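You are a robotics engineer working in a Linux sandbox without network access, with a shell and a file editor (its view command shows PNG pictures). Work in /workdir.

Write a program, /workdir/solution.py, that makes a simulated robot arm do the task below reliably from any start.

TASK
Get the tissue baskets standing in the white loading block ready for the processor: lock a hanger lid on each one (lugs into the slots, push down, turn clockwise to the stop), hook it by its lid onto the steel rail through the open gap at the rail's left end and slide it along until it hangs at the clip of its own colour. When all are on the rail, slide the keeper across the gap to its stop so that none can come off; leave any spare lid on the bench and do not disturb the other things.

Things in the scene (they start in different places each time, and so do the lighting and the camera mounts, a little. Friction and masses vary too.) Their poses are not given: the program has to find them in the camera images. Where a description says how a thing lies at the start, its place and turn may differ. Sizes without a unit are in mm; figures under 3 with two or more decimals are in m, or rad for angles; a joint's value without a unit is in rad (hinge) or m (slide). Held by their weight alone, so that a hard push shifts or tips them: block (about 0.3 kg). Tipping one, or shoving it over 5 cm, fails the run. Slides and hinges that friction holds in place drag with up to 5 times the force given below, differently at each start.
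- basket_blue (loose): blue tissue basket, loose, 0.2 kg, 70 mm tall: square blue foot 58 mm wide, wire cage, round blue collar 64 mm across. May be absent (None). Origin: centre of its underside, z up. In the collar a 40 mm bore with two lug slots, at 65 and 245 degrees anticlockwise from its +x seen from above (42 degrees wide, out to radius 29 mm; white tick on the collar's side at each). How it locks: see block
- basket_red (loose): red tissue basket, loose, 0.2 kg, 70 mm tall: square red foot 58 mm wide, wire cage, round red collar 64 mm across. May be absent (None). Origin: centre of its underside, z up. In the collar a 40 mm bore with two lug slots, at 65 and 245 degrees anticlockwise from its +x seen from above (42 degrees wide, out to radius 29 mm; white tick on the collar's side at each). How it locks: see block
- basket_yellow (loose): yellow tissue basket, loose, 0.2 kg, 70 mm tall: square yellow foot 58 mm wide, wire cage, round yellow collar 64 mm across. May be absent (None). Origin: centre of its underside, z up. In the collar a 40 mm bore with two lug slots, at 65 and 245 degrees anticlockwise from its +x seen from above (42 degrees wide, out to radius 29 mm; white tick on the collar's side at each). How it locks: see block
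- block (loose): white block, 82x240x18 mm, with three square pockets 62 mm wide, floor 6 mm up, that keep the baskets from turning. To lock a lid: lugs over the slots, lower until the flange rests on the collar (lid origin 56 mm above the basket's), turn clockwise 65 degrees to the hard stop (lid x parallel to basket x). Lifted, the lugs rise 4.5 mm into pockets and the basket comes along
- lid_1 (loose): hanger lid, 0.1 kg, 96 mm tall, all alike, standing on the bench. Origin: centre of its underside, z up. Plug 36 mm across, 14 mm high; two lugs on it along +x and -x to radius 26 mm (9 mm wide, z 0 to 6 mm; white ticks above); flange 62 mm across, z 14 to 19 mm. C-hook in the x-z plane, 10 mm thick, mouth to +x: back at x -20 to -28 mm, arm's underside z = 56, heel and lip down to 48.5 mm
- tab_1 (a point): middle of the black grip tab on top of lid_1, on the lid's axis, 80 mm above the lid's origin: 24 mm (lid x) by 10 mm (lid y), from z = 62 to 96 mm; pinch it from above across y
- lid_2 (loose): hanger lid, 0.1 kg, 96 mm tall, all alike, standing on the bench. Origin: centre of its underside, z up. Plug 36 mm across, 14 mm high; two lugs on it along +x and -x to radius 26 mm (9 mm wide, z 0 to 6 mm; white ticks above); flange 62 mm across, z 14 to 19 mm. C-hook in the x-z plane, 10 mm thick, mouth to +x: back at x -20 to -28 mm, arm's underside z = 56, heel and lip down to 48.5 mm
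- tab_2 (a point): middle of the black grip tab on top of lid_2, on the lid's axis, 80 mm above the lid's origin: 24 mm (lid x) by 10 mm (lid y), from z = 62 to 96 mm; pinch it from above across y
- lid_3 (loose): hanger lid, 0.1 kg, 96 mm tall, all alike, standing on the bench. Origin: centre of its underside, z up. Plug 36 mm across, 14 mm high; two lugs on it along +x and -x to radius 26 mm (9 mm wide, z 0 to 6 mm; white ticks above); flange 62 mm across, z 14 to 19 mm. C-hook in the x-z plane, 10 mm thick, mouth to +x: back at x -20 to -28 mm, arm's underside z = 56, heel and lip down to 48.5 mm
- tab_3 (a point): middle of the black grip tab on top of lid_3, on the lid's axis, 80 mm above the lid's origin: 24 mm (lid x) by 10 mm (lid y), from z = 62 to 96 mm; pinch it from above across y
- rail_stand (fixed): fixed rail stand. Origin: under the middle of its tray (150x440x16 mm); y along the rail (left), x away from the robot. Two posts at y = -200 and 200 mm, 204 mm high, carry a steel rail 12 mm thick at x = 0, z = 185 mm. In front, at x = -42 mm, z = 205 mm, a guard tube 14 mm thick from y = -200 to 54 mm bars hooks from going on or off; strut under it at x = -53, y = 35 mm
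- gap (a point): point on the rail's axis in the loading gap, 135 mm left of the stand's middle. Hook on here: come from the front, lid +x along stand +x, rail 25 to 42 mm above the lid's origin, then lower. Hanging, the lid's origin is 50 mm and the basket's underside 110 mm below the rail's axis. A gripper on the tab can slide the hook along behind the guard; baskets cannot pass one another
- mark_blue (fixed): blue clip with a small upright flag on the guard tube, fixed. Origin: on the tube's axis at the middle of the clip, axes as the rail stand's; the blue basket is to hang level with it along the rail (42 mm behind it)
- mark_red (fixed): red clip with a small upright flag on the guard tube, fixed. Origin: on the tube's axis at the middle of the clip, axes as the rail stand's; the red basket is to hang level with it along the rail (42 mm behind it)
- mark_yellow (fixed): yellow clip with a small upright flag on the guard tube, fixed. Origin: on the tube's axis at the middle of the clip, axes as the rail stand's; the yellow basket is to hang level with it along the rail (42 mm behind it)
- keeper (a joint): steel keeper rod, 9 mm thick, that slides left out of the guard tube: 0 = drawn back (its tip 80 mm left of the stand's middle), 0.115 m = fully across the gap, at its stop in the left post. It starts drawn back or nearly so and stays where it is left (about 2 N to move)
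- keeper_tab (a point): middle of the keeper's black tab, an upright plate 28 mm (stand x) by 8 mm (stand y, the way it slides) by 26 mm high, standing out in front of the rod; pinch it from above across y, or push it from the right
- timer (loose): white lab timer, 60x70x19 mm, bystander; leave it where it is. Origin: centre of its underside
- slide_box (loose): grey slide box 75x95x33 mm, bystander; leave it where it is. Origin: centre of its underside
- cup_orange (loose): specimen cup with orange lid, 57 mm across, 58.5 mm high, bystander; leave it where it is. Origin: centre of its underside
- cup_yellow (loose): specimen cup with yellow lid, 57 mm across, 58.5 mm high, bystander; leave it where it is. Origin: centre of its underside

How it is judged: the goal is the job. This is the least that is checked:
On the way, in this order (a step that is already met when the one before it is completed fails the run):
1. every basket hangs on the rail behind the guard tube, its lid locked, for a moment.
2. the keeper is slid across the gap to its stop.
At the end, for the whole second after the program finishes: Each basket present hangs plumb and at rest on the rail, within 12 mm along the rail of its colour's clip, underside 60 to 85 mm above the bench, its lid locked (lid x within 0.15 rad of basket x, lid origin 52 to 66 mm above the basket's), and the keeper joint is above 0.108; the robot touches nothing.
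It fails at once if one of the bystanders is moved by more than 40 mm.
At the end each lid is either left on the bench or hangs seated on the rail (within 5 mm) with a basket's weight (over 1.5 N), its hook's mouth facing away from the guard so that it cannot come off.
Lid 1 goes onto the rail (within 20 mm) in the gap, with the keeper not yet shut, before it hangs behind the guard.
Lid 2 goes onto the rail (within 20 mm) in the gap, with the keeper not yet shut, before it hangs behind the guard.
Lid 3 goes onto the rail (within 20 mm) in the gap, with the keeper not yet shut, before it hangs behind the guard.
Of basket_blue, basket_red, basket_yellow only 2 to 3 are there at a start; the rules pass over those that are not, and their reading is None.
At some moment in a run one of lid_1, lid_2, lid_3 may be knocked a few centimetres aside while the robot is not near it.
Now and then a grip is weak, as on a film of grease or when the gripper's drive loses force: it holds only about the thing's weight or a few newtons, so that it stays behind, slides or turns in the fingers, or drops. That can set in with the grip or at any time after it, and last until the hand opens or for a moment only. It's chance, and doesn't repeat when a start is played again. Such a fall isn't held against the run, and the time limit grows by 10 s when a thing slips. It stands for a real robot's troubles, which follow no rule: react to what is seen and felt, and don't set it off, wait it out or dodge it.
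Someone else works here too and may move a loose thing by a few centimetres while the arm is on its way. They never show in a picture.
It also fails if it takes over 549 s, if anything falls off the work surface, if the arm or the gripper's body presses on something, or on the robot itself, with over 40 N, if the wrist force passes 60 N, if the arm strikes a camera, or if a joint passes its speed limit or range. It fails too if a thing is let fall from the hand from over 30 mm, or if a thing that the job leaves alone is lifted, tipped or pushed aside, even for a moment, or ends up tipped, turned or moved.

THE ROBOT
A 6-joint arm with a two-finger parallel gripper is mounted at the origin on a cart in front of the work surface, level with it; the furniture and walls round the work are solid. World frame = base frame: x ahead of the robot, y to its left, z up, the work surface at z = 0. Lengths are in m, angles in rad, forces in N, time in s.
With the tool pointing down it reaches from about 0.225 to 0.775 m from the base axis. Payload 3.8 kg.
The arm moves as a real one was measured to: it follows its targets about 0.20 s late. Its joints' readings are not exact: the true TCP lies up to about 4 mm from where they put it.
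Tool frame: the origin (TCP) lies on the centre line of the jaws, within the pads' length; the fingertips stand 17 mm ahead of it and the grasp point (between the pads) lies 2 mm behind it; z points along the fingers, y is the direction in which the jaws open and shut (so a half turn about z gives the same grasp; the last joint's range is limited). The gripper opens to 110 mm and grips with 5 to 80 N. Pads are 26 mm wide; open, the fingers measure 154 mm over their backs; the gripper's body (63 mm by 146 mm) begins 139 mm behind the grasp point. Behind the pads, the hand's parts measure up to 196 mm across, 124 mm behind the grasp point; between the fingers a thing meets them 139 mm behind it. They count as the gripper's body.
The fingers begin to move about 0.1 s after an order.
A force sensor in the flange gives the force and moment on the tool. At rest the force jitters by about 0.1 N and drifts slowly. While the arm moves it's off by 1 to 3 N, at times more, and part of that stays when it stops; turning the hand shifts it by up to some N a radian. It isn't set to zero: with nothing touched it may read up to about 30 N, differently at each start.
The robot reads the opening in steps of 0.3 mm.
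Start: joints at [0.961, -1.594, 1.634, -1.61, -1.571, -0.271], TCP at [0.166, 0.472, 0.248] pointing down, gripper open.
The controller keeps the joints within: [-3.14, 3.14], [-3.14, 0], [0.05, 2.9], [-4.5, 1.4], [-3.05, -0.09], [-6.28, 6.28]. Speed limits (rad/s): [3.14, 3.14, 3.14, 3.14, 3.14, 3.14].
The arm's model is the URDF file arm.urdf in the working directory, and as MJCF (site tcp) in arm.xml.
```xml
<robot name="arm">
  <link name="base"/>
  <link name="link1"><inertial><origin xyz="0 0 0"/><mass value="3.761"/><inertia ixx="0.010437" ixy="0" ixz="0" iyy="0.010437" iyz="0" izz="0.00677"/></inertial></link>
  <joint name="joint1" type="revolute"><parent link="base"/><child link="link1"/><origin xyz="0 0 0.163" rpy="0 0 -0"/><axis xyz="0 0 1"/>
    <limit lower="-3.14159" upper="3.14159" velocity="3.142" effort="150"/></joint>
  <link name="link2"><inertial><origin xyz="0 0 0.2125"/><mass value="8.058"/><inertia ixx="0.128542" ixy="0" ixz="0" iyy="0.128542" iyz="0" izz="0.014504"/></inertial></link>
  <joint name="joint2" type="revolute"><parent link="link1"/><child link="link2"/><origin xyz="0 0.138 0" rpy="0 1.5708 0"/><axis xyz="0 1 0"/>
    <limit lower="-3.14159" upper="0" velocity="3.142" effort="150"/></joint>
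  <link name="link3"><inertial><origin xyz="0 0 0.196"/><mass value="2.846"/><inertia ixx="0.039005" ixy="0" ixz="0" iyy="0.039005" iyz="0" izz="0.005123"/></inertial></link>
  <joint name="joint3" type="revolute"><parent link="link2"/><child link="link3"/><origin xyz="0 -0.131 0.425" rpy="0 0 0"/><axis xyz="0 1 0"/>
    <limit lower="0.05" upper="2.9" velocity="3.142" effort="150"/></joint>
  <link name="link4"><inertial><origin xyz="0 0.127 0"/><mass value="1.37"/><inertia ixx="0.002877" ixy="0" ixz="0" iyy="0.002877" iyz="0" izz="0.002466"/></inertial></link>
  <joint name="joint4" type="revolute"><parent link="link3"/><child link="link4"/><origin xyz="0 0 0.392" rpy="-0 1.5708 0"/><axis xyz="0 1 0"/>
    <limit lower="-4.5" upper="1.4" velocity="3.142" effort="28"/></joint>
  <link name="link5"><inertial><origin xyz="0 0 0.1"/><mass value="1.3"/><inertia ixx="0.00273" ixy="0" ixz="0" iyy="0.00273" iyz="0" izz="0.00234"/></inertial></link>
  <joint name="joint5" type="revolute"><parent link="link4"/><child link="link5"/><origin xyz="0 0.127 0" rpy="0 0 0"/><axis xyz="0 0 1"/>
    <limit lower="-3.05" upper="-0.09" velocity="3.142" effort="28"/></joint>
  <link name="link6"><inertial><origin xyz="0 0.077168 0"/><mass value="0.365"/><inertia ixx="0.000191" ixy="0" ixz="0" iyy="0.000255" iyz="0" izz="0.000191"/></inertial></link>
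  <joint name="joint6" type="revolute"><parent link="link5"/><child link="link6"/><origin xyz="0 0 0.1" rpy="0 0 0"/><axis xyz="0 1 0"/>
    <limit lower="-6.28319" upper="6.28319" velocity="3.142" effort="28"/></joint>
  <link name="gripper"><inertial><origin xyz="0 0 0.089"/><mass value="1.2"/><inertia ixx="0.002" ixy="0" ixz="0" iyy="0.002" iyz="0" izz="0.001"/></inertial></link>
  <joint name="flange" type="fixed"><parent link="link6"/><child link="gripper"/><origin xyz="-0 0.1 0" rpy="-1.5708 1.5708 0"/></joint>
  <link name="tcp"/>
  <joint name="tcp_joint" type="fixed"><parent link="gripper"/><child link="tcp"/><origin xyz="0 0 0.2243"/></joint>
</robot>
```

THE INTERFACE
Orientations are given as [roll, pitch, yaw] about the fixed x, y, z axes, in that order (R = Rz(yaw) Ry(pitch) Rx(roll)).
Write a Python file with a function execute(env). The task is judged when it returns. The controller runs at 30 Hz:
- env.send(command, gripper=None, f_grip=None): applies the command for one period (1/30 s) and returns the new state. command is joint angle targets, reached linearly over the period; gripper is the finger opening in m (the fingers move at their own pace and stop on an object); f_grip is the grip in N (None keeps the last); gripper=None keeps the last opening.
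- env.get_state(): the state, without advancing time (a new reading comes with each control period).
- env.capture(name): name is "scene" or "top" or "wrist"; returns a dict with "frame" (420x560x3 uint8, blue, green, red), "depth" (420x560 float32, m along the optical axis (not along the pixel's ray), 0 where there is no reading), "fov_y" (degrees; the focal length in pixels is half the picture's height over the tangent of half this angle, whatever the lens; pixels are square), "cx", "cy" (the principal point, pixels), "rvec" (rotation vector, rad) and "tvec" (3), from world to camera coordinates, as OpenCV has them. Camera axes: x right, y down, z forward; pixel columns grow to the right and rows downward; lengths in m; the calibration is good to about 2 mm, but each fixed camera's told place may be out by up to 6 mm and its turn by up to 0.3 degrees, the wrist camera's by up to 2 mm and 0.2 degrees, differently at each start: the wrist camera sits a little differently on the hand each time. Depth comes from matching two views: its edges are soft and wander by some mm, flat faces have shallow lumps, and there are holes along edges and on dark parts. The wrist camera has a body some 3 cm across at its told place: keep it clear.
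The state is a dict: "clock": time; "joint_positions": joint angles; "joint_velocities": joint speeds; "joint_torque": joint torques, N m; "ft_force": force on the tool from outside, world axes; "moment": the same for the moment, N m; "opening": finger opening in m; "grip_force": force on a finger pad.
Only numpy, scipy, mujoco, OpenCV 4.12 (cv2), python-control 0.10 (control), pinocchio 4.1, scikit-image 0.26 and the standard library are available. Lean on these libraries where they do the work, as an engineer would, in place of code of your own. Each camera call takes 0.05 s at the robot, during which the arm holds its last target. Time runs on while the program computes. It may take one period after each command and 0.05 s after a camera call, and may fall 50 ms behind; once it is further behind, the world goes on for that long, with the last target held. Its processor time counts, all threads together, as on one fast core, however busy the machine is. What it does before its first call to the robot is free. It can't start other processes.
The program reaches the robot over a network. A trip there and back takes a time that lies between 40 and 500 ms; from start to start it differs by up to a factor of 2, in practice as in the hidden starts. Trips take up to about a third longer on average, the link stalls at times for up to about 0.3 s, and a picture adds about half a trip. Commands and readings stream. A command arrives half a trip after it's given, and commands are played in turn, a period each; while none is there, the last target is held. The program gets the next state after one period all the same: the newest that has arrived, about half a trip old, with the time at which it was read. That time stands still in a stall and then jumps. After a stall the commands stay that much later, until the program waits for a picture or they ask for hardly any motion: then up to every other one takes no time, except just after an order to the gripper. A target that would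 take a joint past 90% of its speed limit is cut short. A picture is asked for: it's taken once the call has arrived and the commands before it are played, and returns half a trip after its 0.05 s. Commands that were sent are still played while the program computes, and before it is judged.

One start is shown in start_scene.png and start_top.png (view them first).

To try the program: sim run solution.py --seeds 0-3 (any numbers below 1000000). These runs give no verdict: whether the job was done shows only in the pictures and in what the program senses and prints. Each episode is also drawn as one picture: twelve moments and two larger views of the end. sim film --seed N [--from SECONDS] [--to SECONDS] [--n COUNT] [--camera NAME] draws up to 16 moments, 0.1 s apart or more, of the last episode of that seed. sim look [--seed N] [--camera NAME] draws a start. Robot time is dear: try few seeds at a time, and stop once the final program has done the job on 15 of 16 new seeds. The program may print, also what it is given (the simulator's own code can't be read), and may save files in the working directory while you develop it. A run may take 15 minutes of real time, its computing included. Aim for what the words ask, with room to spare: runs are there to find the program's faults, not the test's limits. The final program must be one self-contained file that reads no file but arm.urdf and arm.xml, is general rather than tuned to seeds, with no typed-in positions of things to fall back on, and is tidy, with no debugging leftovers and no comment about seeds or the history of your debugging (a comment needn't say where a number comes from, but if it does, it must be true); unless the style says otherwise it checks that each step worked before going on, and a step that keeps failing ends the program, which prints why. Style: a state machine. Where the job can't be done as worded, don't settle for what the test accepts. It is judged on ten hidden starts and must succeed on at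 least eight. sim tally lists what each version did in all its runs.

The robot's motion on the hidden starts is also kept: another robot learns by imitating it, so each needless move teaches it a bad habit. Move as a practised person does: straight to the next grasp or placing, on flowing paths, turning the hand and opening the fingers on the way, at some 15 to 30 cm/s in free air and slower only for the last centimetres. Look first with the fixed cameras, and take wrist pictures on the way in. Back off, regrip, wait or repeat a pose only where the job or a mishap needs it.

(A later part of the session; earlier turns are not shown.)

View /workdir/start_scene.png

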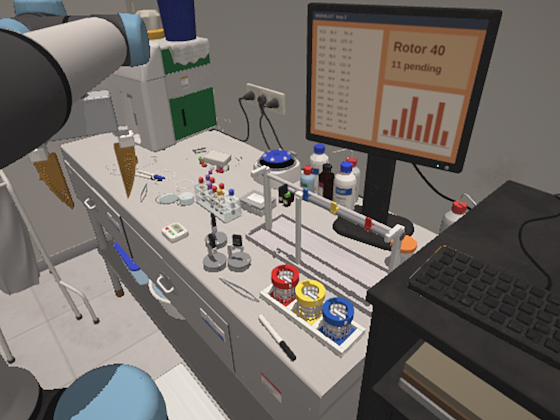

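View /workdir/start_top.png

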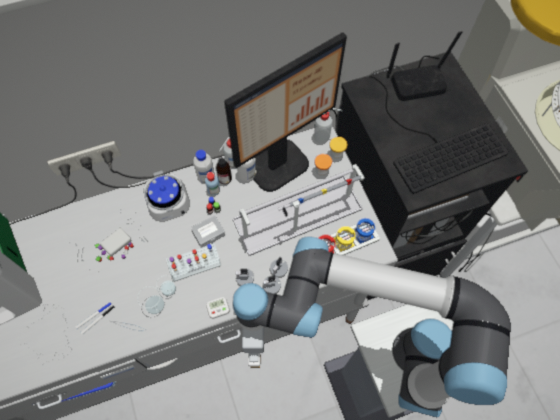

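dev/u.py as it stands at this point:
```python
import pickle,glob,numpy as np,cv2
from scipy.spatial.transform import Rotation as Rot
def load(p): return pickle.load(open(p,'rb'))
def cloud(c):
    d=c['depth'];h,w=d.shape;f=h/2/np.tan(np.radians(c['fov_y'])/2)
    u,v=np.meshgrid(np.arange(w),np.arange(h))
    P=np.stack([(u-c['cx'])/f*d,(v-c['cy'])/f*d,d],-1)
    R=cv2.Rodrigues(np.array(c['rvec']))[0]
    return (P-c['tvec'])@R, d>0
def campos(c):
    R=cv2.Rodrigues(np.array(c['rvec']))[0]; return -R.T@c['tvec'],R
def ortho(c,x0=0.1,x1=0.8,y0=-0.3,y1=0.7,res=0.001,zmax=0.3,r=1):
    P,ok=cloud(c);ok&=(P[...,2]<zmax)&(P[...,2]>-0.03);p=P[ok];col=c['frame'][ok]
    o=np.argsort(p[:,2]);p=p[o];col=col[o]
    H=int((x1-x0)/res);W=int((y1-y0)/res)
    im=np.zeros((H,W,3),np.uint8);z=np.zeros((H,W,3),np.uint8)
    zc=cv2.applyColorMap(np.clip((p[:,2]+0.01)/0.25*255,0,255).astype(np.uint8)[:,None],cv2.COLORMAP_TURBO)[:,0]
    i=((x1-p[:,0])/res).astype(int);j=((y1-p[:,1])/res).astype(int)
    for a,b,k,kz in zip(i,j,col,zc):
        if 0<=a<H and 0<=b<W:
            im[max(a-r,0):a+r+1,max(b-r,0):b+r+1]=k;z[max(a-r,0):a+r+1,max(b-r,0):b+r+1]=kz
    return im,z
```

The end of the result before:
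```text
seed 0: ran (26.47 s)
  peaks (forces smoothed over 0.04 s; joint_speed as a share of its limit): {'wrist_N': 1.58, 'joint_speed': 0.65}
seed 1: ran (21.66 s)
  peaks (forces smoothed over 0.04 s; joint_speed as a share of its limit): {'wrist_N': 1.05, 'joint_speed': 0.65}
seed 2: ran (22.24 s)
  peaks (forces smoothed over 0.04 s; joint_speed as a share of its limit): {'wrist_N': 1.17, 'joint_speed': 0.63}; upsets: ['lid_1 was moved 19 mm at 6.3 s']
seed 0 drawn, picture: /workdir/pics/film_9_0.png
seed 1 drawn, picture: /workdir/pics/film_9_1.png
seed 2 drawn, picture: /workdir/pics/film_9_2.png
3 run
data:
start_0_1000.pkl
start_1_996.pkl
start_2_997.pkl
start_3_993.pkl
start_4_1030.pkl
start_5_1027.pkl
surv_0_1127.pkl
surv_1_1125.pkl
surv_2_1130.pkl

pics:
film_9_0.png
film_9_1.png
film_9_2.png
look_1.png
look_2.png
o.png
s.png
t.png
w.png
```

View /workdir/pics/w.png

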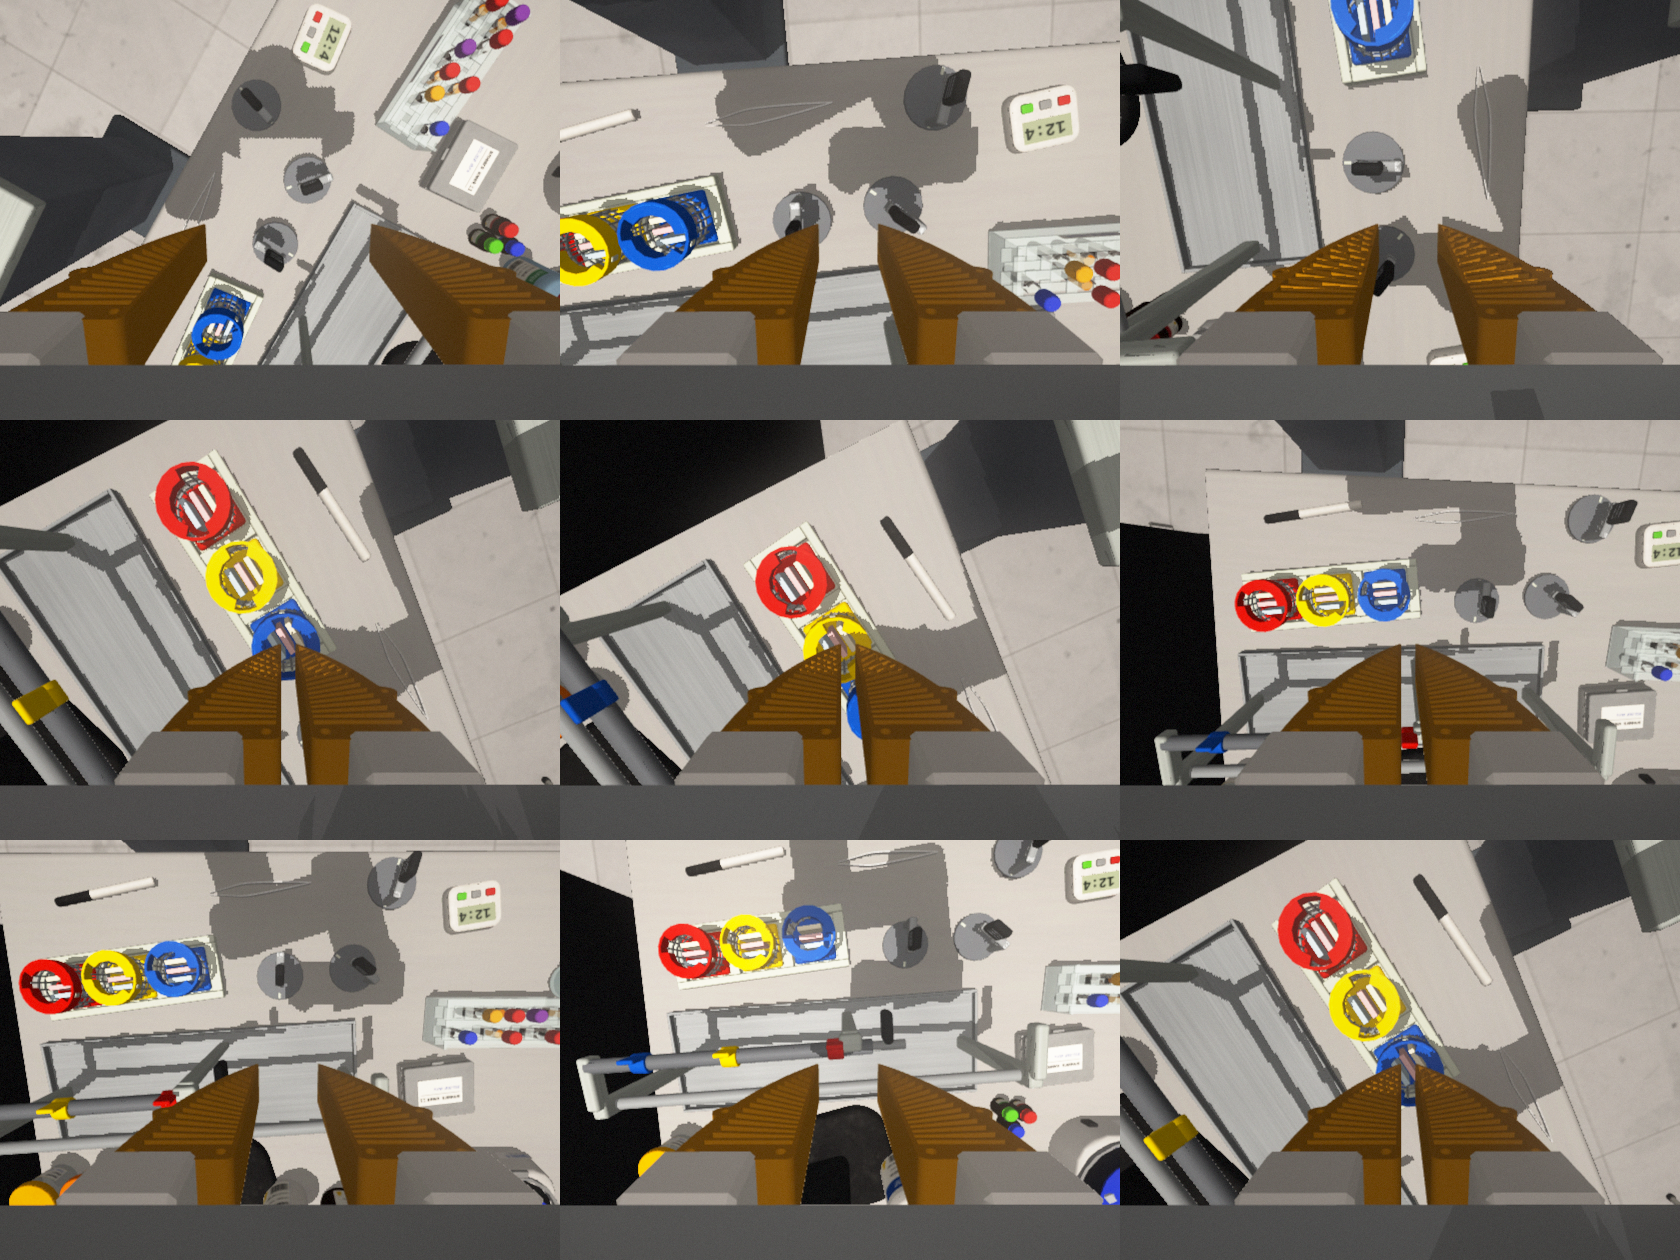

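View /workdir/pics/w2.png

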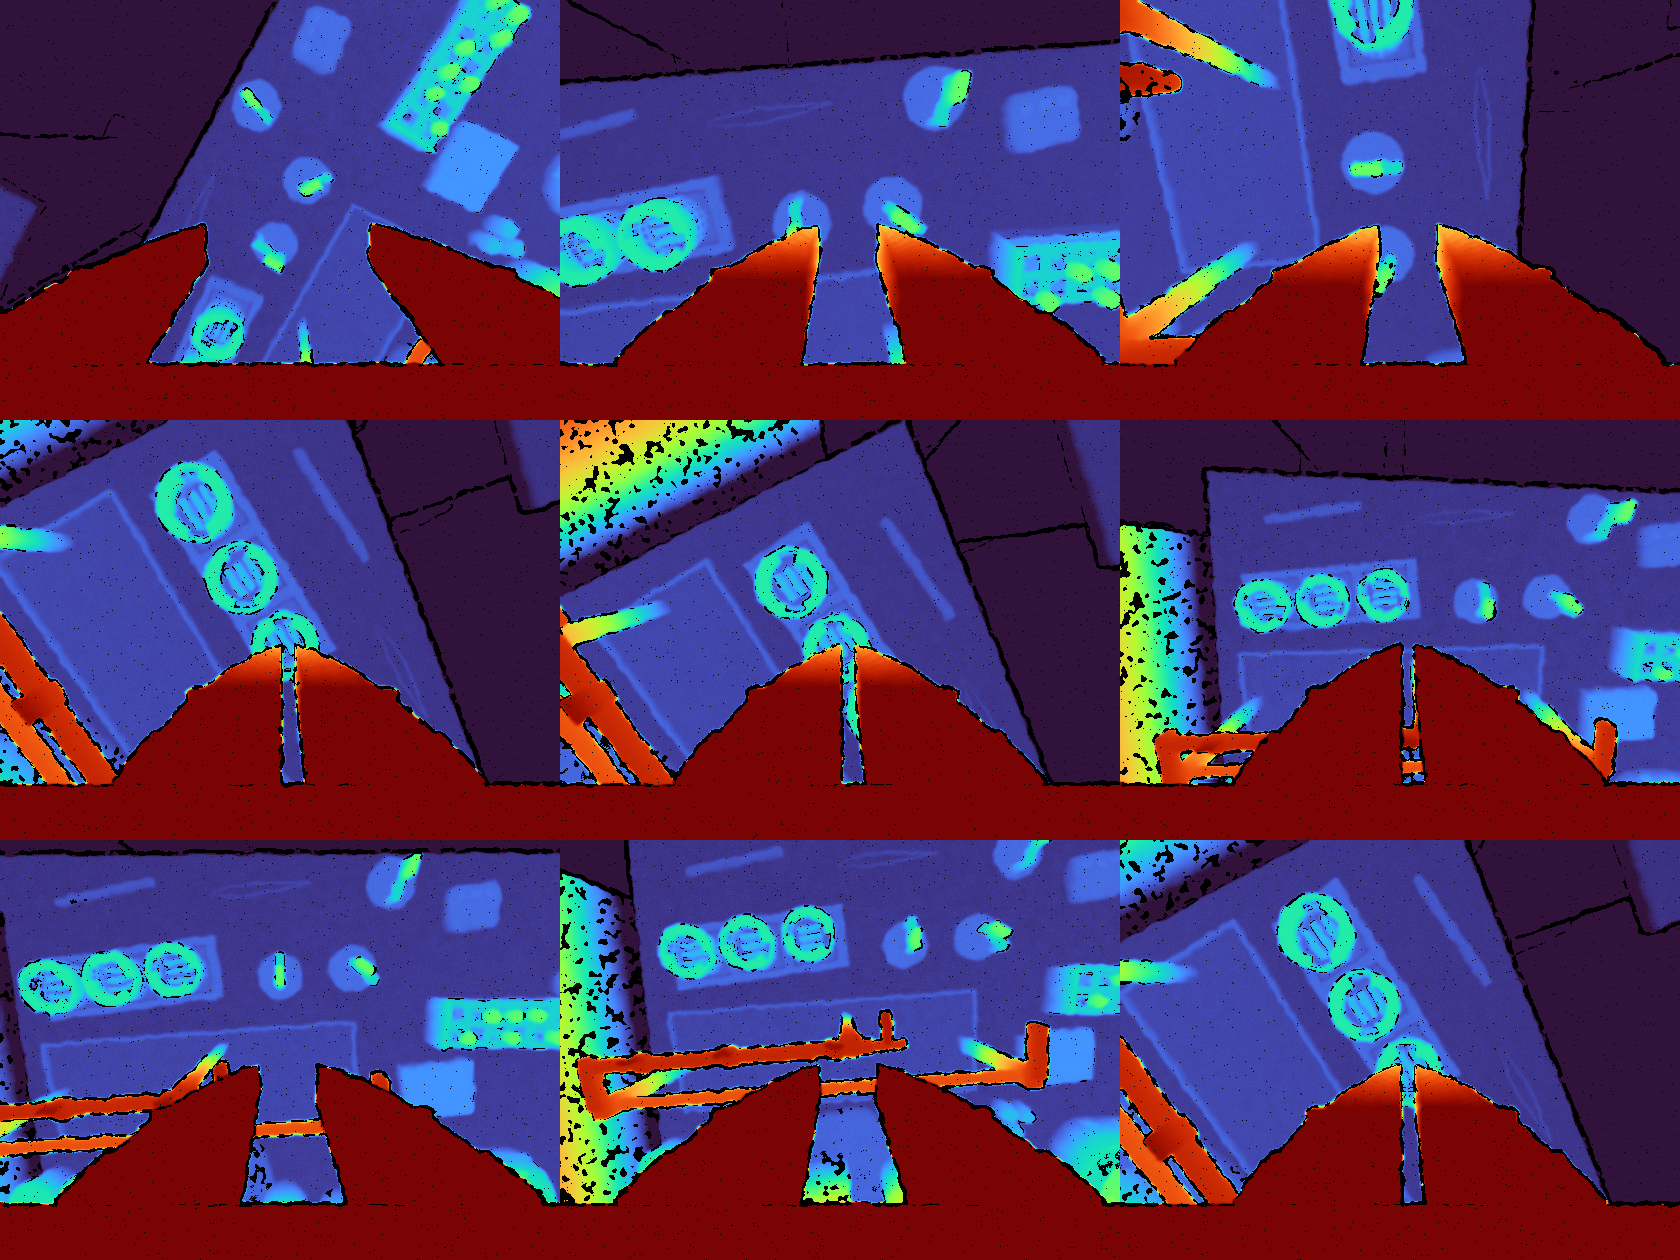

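```bash
cd /workdir/dev; python -c "
from u import *
np.set_printoptions(precision=4,suppress=True,linewidth=150)
fs=sorted(glob.glob('../data/surv*'))
d=load(fs[0]);C=d['caps']
def z(k,x,y,w=130,h=110,s=5):
  hm=cv2.applyColorMap(np.clip((cloud(k)[0][...,2]+0.01)/0.12*255,0,255).astype(np.uint8),cv2.COLORMAP_TURBO)*(k['depth']>0)[...,None]
  return np.vstack([cv2.resize(a[y:y+h,x:x+w],None,fx=s,fy=s,interpolation=cv2.INTER_NEAREST) for a in (k['frame'],hm)])
cv2.imwrite('../pics/w.png',np.hstack([z(C[7],130,40),z(C[7],180,120),z(C[5],190,110)]))
k=C[11];cv2.imwrite('../pics/w2.png',cv2.resize(k['frame'][130:300],None,fx=3.5,fy=3.5,interpolation=cv2.INTER_CUBIC))
for f in fs:
  d=load(f);C=d['caps']
  for i in (1,3,6): print(campos(C[i])[0]-campos(C[i+1])[0])
  for k in C[1:]:
    P,ok=cloud(k);m=ok&(abs(P[...,2])<0.006)&(P[...,0]>.32)&(P[...,0]<.52);p=P[m][::5]
    A=np.c_[p[:,:2]-campos(k)[0][:2],np.ones(len(p))];w=np.linalg.lstsq(A,p[:,2],rcond=None)[0]
    for _ in range(3):
      g=abs(A@w-p[:,2])<0.002;w=np.linalg.lstsq(A[g],p[g,2],rcond=None)[0]
    print(w,np.std((A@w-p[:,2])[g]))
"
```

View /workdir/pics/w.png

View /workdir/pics/w2.png

View /workdir/pics/film_9_0.png

```text
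[-0.0035  0.0025 -0.0002]
[-0.0008  0.0057  0.0062]
[ 0.0006  0.0071 -0.0007]
[0.0046 0.0023 0.0033] 0.0008588464090298497
[0.0044 0.0022 0.0034] 0.0008581109054466269
[0.0063 0.0025 0.0029] 0.0007773020477135342
[0.0063 0.0026 0.0029] 0.00076627566121635
[0.0062 0.0039 0.003 ] 0.0007806330141004456
[0.0077 0.0017 0.0028] 0.0008060973883966844
[0.0075 0.0017 0.0027] 0.0007980906855403736
[0.0078 0.0009 0.0027] 0.0007948298488996844
[0.0066 0.0008 0.0026] 0.0008753893817885803
[0.0071 0.0017 0.0031] 0.0008723174628506707
[0.007  0.0009 0.0031] 0.0008741168768823099
[-0.0035  0.0025 -0.0002]
[-0.0008  0.0056  0.0061]
[ 0.0006  0.0071 -0.0007]
[0.0033 0.0017 0.0017] 0.000843221166148389
[0.0038 0.0018 0.0017] 0.0008499361057553532
[0.0059 0.0005 0.0016] 0.0007744411093706574
[0.0059 0.0006 0.0016] 0.0007808128311968496
[0.0082 0.0037 0.0018] 0.000776884260678214
[0.0081 0.0007 0.0013] 0.0007947976643412978
[0.0086 0.0004 0.0014] 0.0008002485797572514
[ 0.0082 -0.0003  0.0013] 0.0007976482562892976
[ 0.0065 -0.0011  0.0009] 0.0008713214581601266
[ 0.0062 -0.0002  0.0013] 0.0008654802348179879
[ 0.0069 -0.001   0.0013] 0.000877607811679607
[-0.0035  0.0025 -0.0002]
[-0.0008  0.0056  0.0061]
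[ 0.0006  0.007  -0.0007]
[0.0067 0.0045 0.0008] 0.0008452977145812936
[0.0072 0.0045 0.0008] 0.0008516384066566379
[0.0056 0.0047 0.0007] 0.0007820812922175978
[0.0054 0.0047 0.0008] 0.0007644914384107753
[0.004  0.0026 0.001 ] 0.0007752013414702548
[0.0048 0.0016 0.0006] 0.0008001469914926101
[0.0047 0.0016 0.0006] 0.0008001652217477171
[0.0042 0.0008 0.0005] 0.0008023957270170781
[ 0.0058  0.0029 -0.    ] 0.0008690516339177123
[0.0057 0.0038 0.0005] 0.0008626891979632818
[0.0067 0.0031 0.0005] 0.0008920381625565861
```

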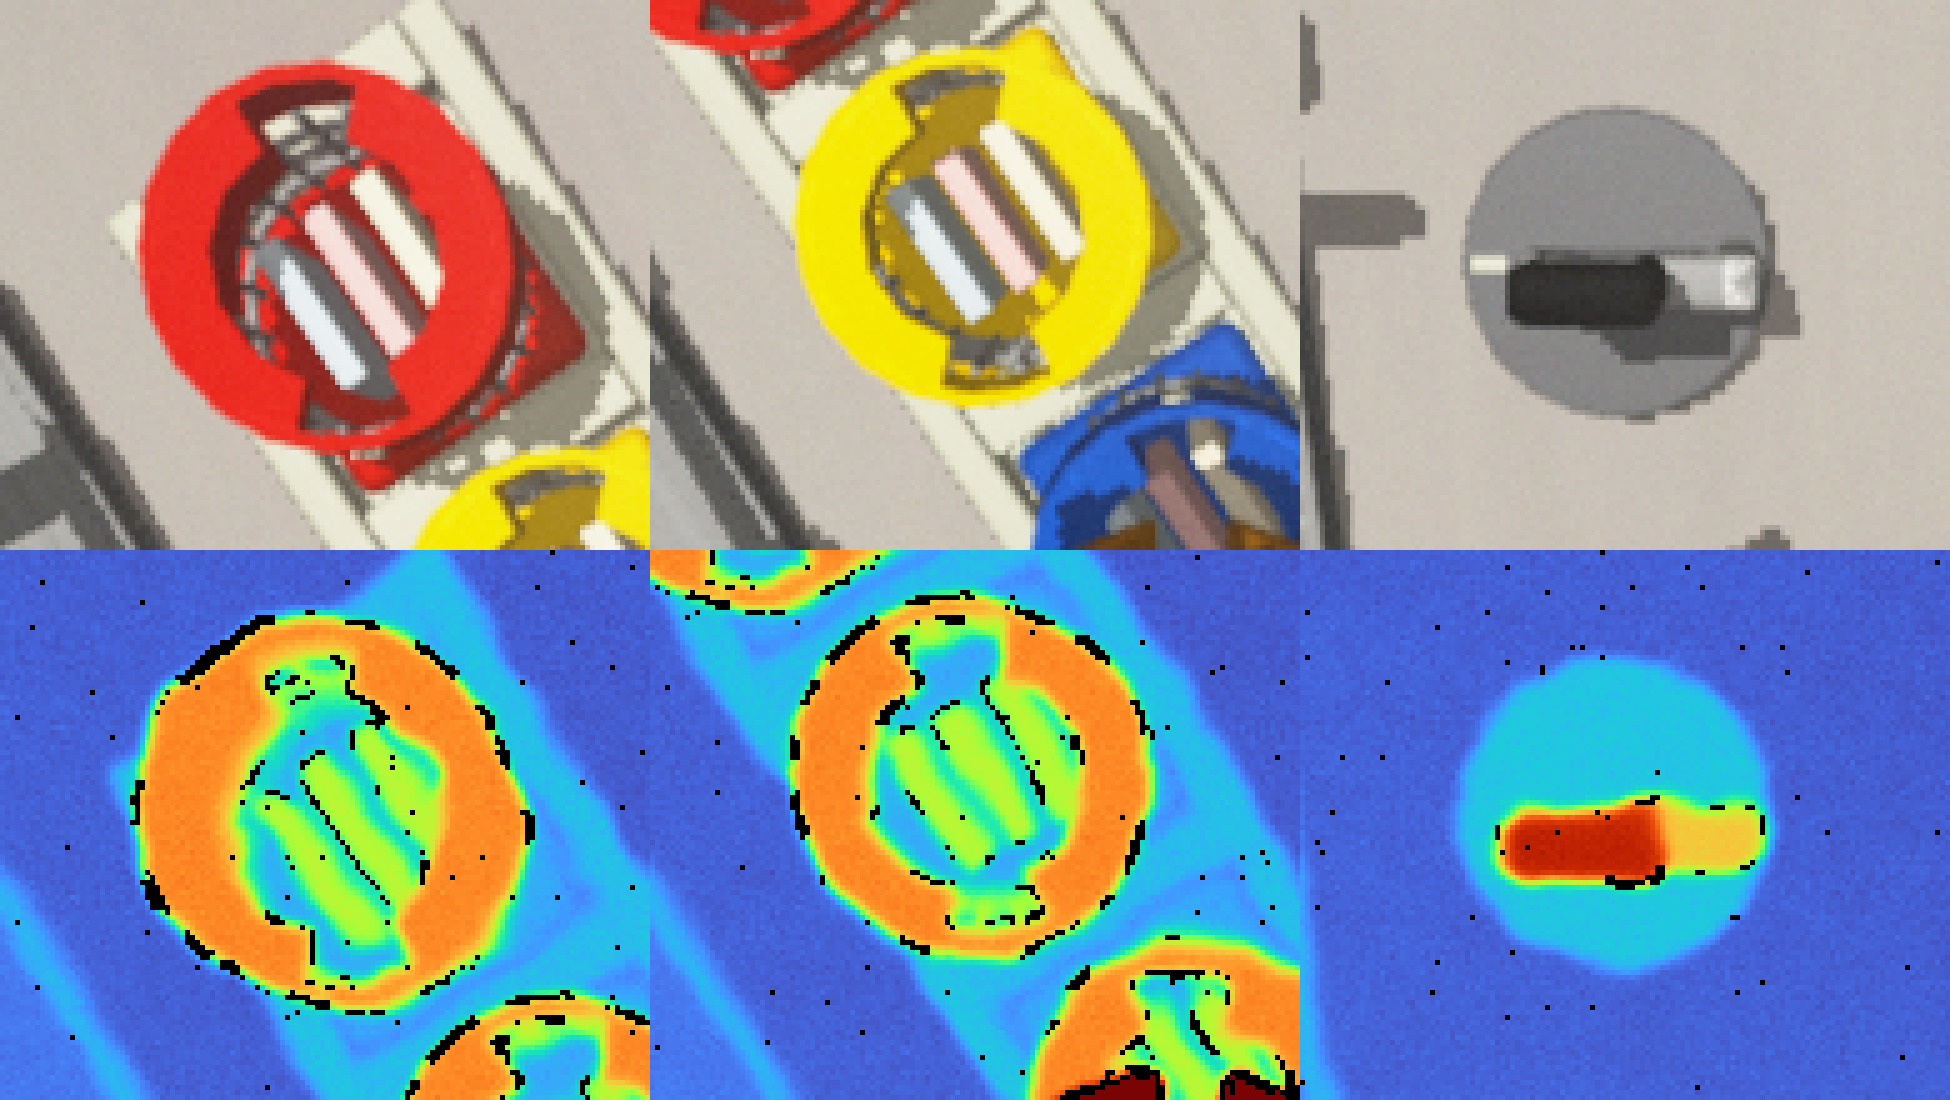

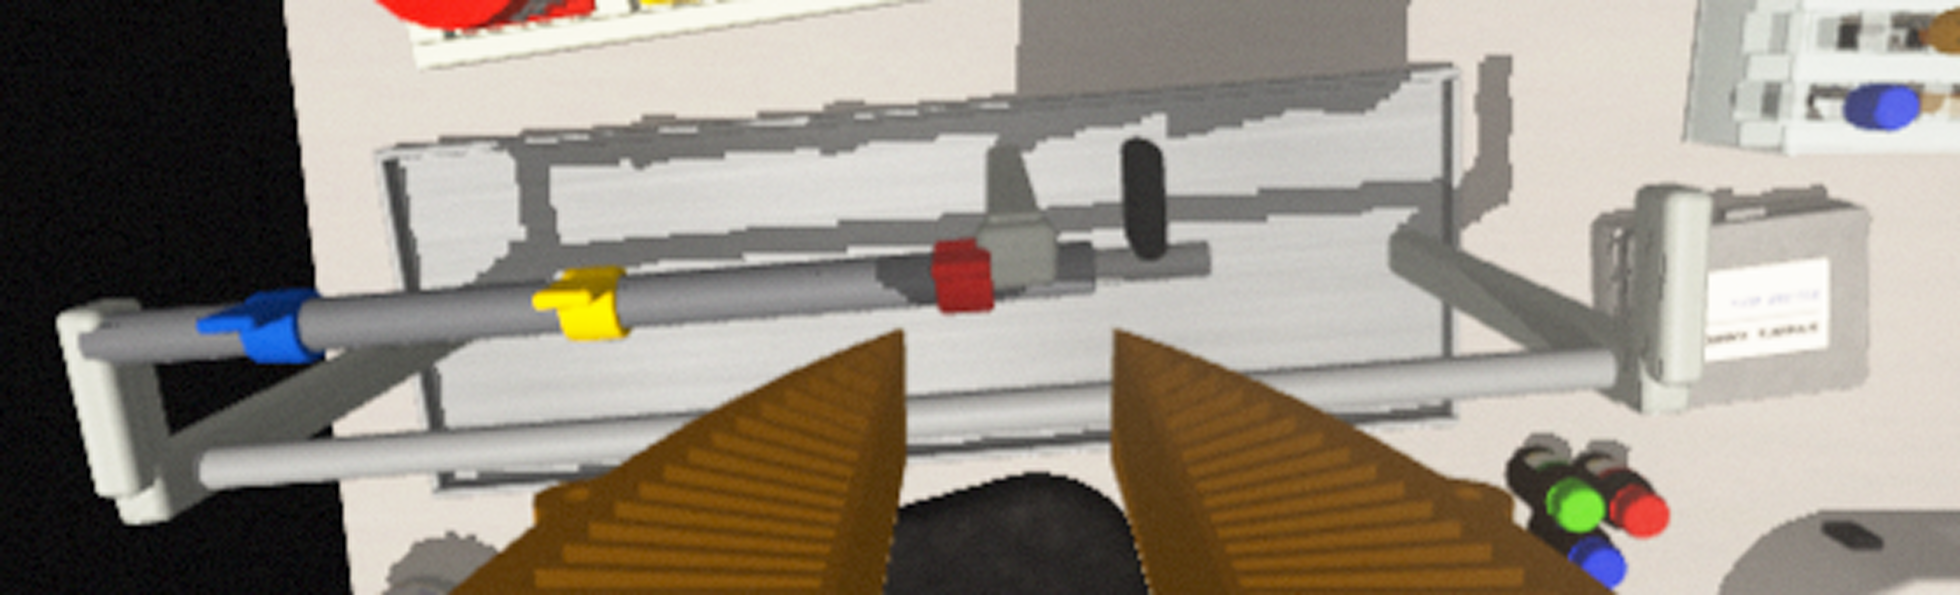

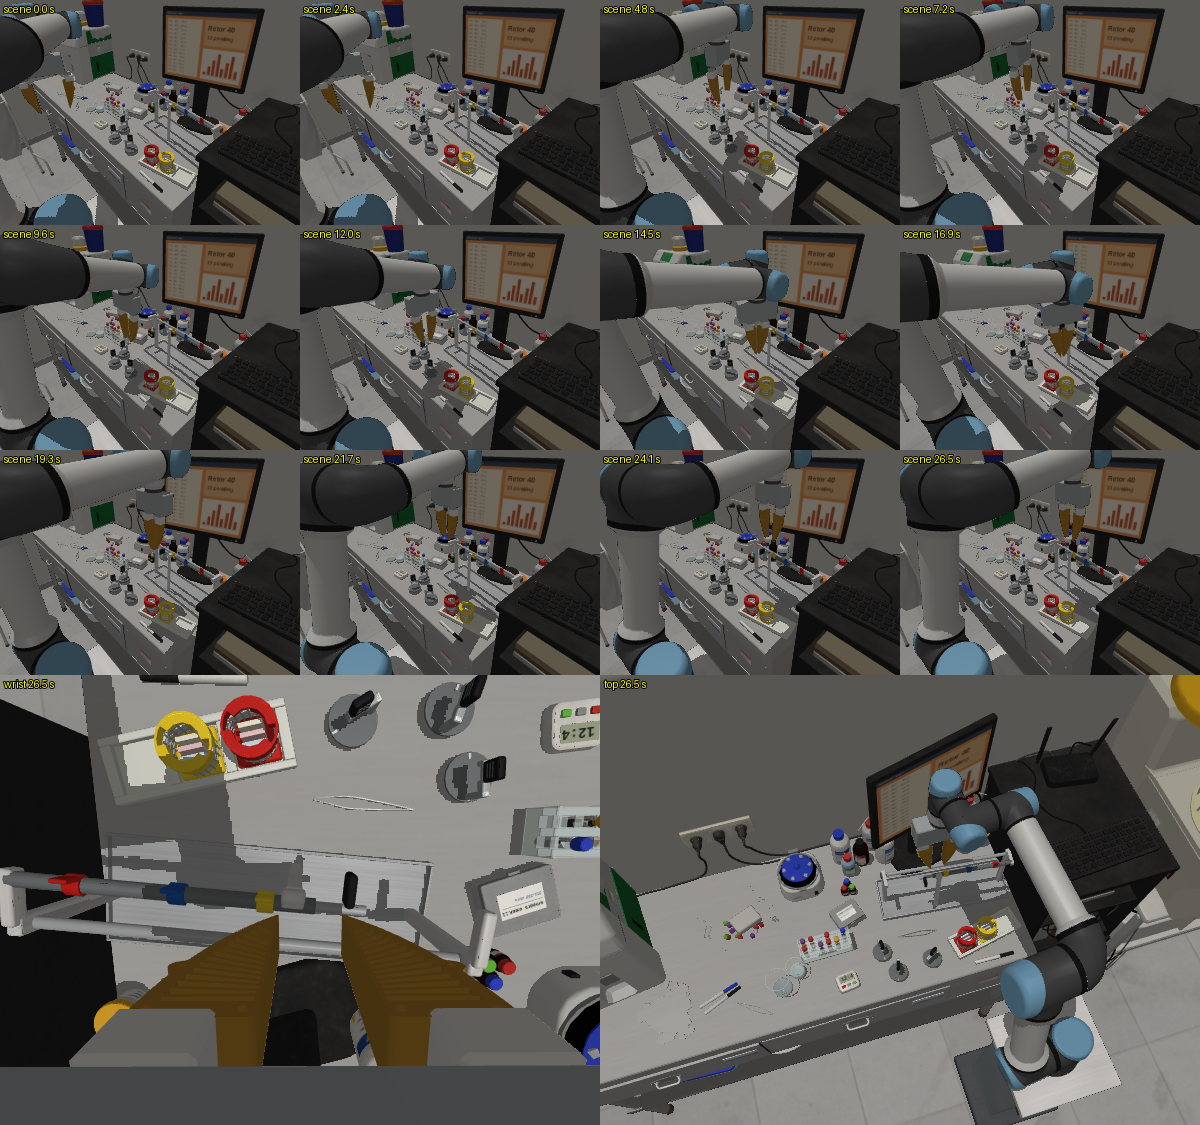

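```bash
cd /workdir/dev; cat > m1.py <<'E'
from u import *
import mujoco
np.set_printoptions(precision=4,suppress=True,linewidth=150)
fs=sorted(glob.glob('../data/surv*'))
def scat(a,b,col,ra,rb,s):
    im=np.full((int((rb[1]-rb[0])*s),int((ra[1]-ra[0])*s),3),255,np.uint8)
    for g in np.arange(np.ceil(ra[0]/10)*10,ra[1],10): cv2.line(im,(int((g-ra[0])*s),0),(int((g-ra[0])*s),9999),(150,150,255) if g%50==0 else (230,230,230))
    for g in np.arange(np.ceil(rb[0]/10)*10,rb[1],10): cv2.line(im,(0,int((rb[1]-g)*s)),(9999,int((rb[1]-g)*s)),(150,150,255) if g%50==0 else (230,230,230))
    for x,y,c in zip(a,b,col): cv2.circle(im,(int((x-ra[0])*s),int((rb[1]-y)*s)),1,[int(k*.8) for k in c],-1)
    return im
d=load(fs[0]);k=d['caps'][11];P,ok=cloud(k)
m=ok&(P[...,2]>.178)&(P[...,2]<.196)&(P[...,0]>.585)&(P[...,0]<.66)&(P[...,1]>.05)&(P[...,1]<.35)&(P[...,2]<.196)
from scipy.optimize import least_squares
def loc(p,s):
    c,n=np.cos(s[3]),np.sin(s[3]);q=p-s[:3];return np.c_[c*q[:,0]+n*q[:,1],-n*q[:,0]+c*q[:,1],q[:,2]]
m=ok&(P[...,2]>.17)&(P[...,2]<.225)&(P[...,1]>0.02)&(P[...,1]<.22)&(P[...,0]<.66);p=P[m]
def r(s):
    q=loc(p,np.r_[s[0],.19,s[1],s[2]]);return np.minimum(np.hypot(q[:,0],q[:,2]-.185)-.006,np.hypot(q[:,0]+.042,q[:,2]-.205)-.007)
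best=min((least_squares(r,[x,0,a],loss='cauchy',f_scale=.002) for x in (.59,.61) for a in (-.1,0,.1)),key=lambda r:r.cost);s=best.x;print(s)
m=ok&(P[...,2]>0.003)&(P[...,2]<.26);q=loc(P[m],np.r_[s[0],.19,s[1],s[2]])*1000;col=k['frame'][m]
h=(q[:,2]>100)&(q[:,0]>-100)&(q[:,0]<30)
a=scat(q[h,1],q[h,0],col[h],(-240,240),(-100,30),4);b=scat(q[h,1],q[h,2],col[h],(-240,240),(150,250),4)
# hand
mm=mujoco.MjModel.from_xml_path('../arm.xml');dd=mujoco.MjData(mm)
k=d['caps'][4];P,ok=cloud(k);t=(P[ok]-[.45,.34,.16])*1000;col2=k['frame'][ok];g=t[:,2]>-30
c=scat(t[g,1],t[g,2],col2[g],(-110,110),(-30,170),4)
h2=h&(abs(q[:,1])<170);e=scat(q[h2,0],q[h2,2],col[h2],(-100,30),(140,240),8)
cv2.imwrite('../pics/w.png',np.vstack([a,b,np.hstack([c,e])]))
L=d['log'];import mujoco
for p,s in L[20:80:4]:
    dd.qpos[:]=s['joint_positions'];mujoco.mj_kinematics(mm,dd);print(round(s['clock'],3),p,dd.site_xpos[0],s['ft_force'],s['moment'])
E
python m1.py
```

View /workdir/pics/w.png

```text
[0.6112 0.0035 0.086 ]
2.208 [ 0.2386  0.4421  0.2512 -1.6691] [0.1688 0.4705 0.2482] [ 0.7346 -4.0583 -2.6446] [0.037  0.0563 0.0579]
2.342 [ 0.2719  0.4285  0.2527 -1.5585] [0.1759 0.4677 0.2485] [-0.3595 -3.7633 -2.0125] [0.0489 0.0752 0.0373]
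2.475 [ 0.3076  0.414   0.2542 -1.4398] [0.1897 0.4622 0.2491] [ 0.2024 -4.5555 -2.7137] [0.0673 0.0767 0.0429]
2.6 [ 0.343   0.3995  0.2558 -1.3224] [0.2092 0.4544 0.25  ] [-0.4331 -3.3033 -1.9157] [0.051  0.0788 0.0511]
2.717 [ 0.3752  0.3864  0.2572 -1.2152] [0.2326 0.4451 0.251 ] [ 0.9625 -5.2514 -1.4788] [0.033  0.0392 0.0449]
2.867 [ 0.4021  0.3755  0.2584 -1.126 ] [0.2683 0.4309 0.2526] [ 1.2422 -2.1865 -2.5622] [0.0331 0.0183 0.0409]
2.992 [ 0.4218  0.3674  0.2592 -1.0603] [0.2997 0.4182 0.254 ] [ 0.0101 -3.7096 -2.6932] [0.0306 0.0151 0.0375]
3.125 [ 0.4339  0.3625  0.2597 -1.0202] [0.3337 0.4044 0.2555] [ 1.7796 -4.0263 -1.1   ] [ 0.0114 -0.0412  0.0306]
3.258 [ 0.4392  0.3603  0.26   -1.0028] [0.3659 0.3911 0.2569] [ 3.0721 -1.9511 -3.0233] [-0.0022 -0.0779  0.0247]
3.408 [ 0.44  0.36  0.26 -1.  ] [0.3966 0.3783 0.2582] [ 3.585  -3.0102 -1.8801] [-0.0317 -0.1107  0.0361]
4.117 [ 0.44  0.36  0.26 -1.  ] [0.4398 0.3601 0.26  ] [ 1.9004 -1.4692 -2.0988] [ 0.027  -0.0097  0.0265]
4.242 [ 0.44  0.36  0.26 -1.  ] [0.44 0.36 0.26] [ 1.9267 -1.2979 -2.2372] [ 0.0247 -0.0102  0.0244]
4.392 [ 0.44  0.36  0.26 -1.  ] [0.44 0.36 0.26] [ 1.6519 -1.6142 -2.4346] [0.0308 0.0024 0.0271]
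5.058 [ 0.44    0.36    0.26   -0.9997] [0.44 0.36 0.26] [ 1.9938 -1.42   -1.9407] [ 0.0154 -0.0048  0.0277]
5.217 [ 0.4403  0.3595  0.2573 -0.9726] [0.44 0.36 0.26] [ 1.7038 -1.5115 -2.2854] [ 0.0274 -0.0127  0.0295]
```

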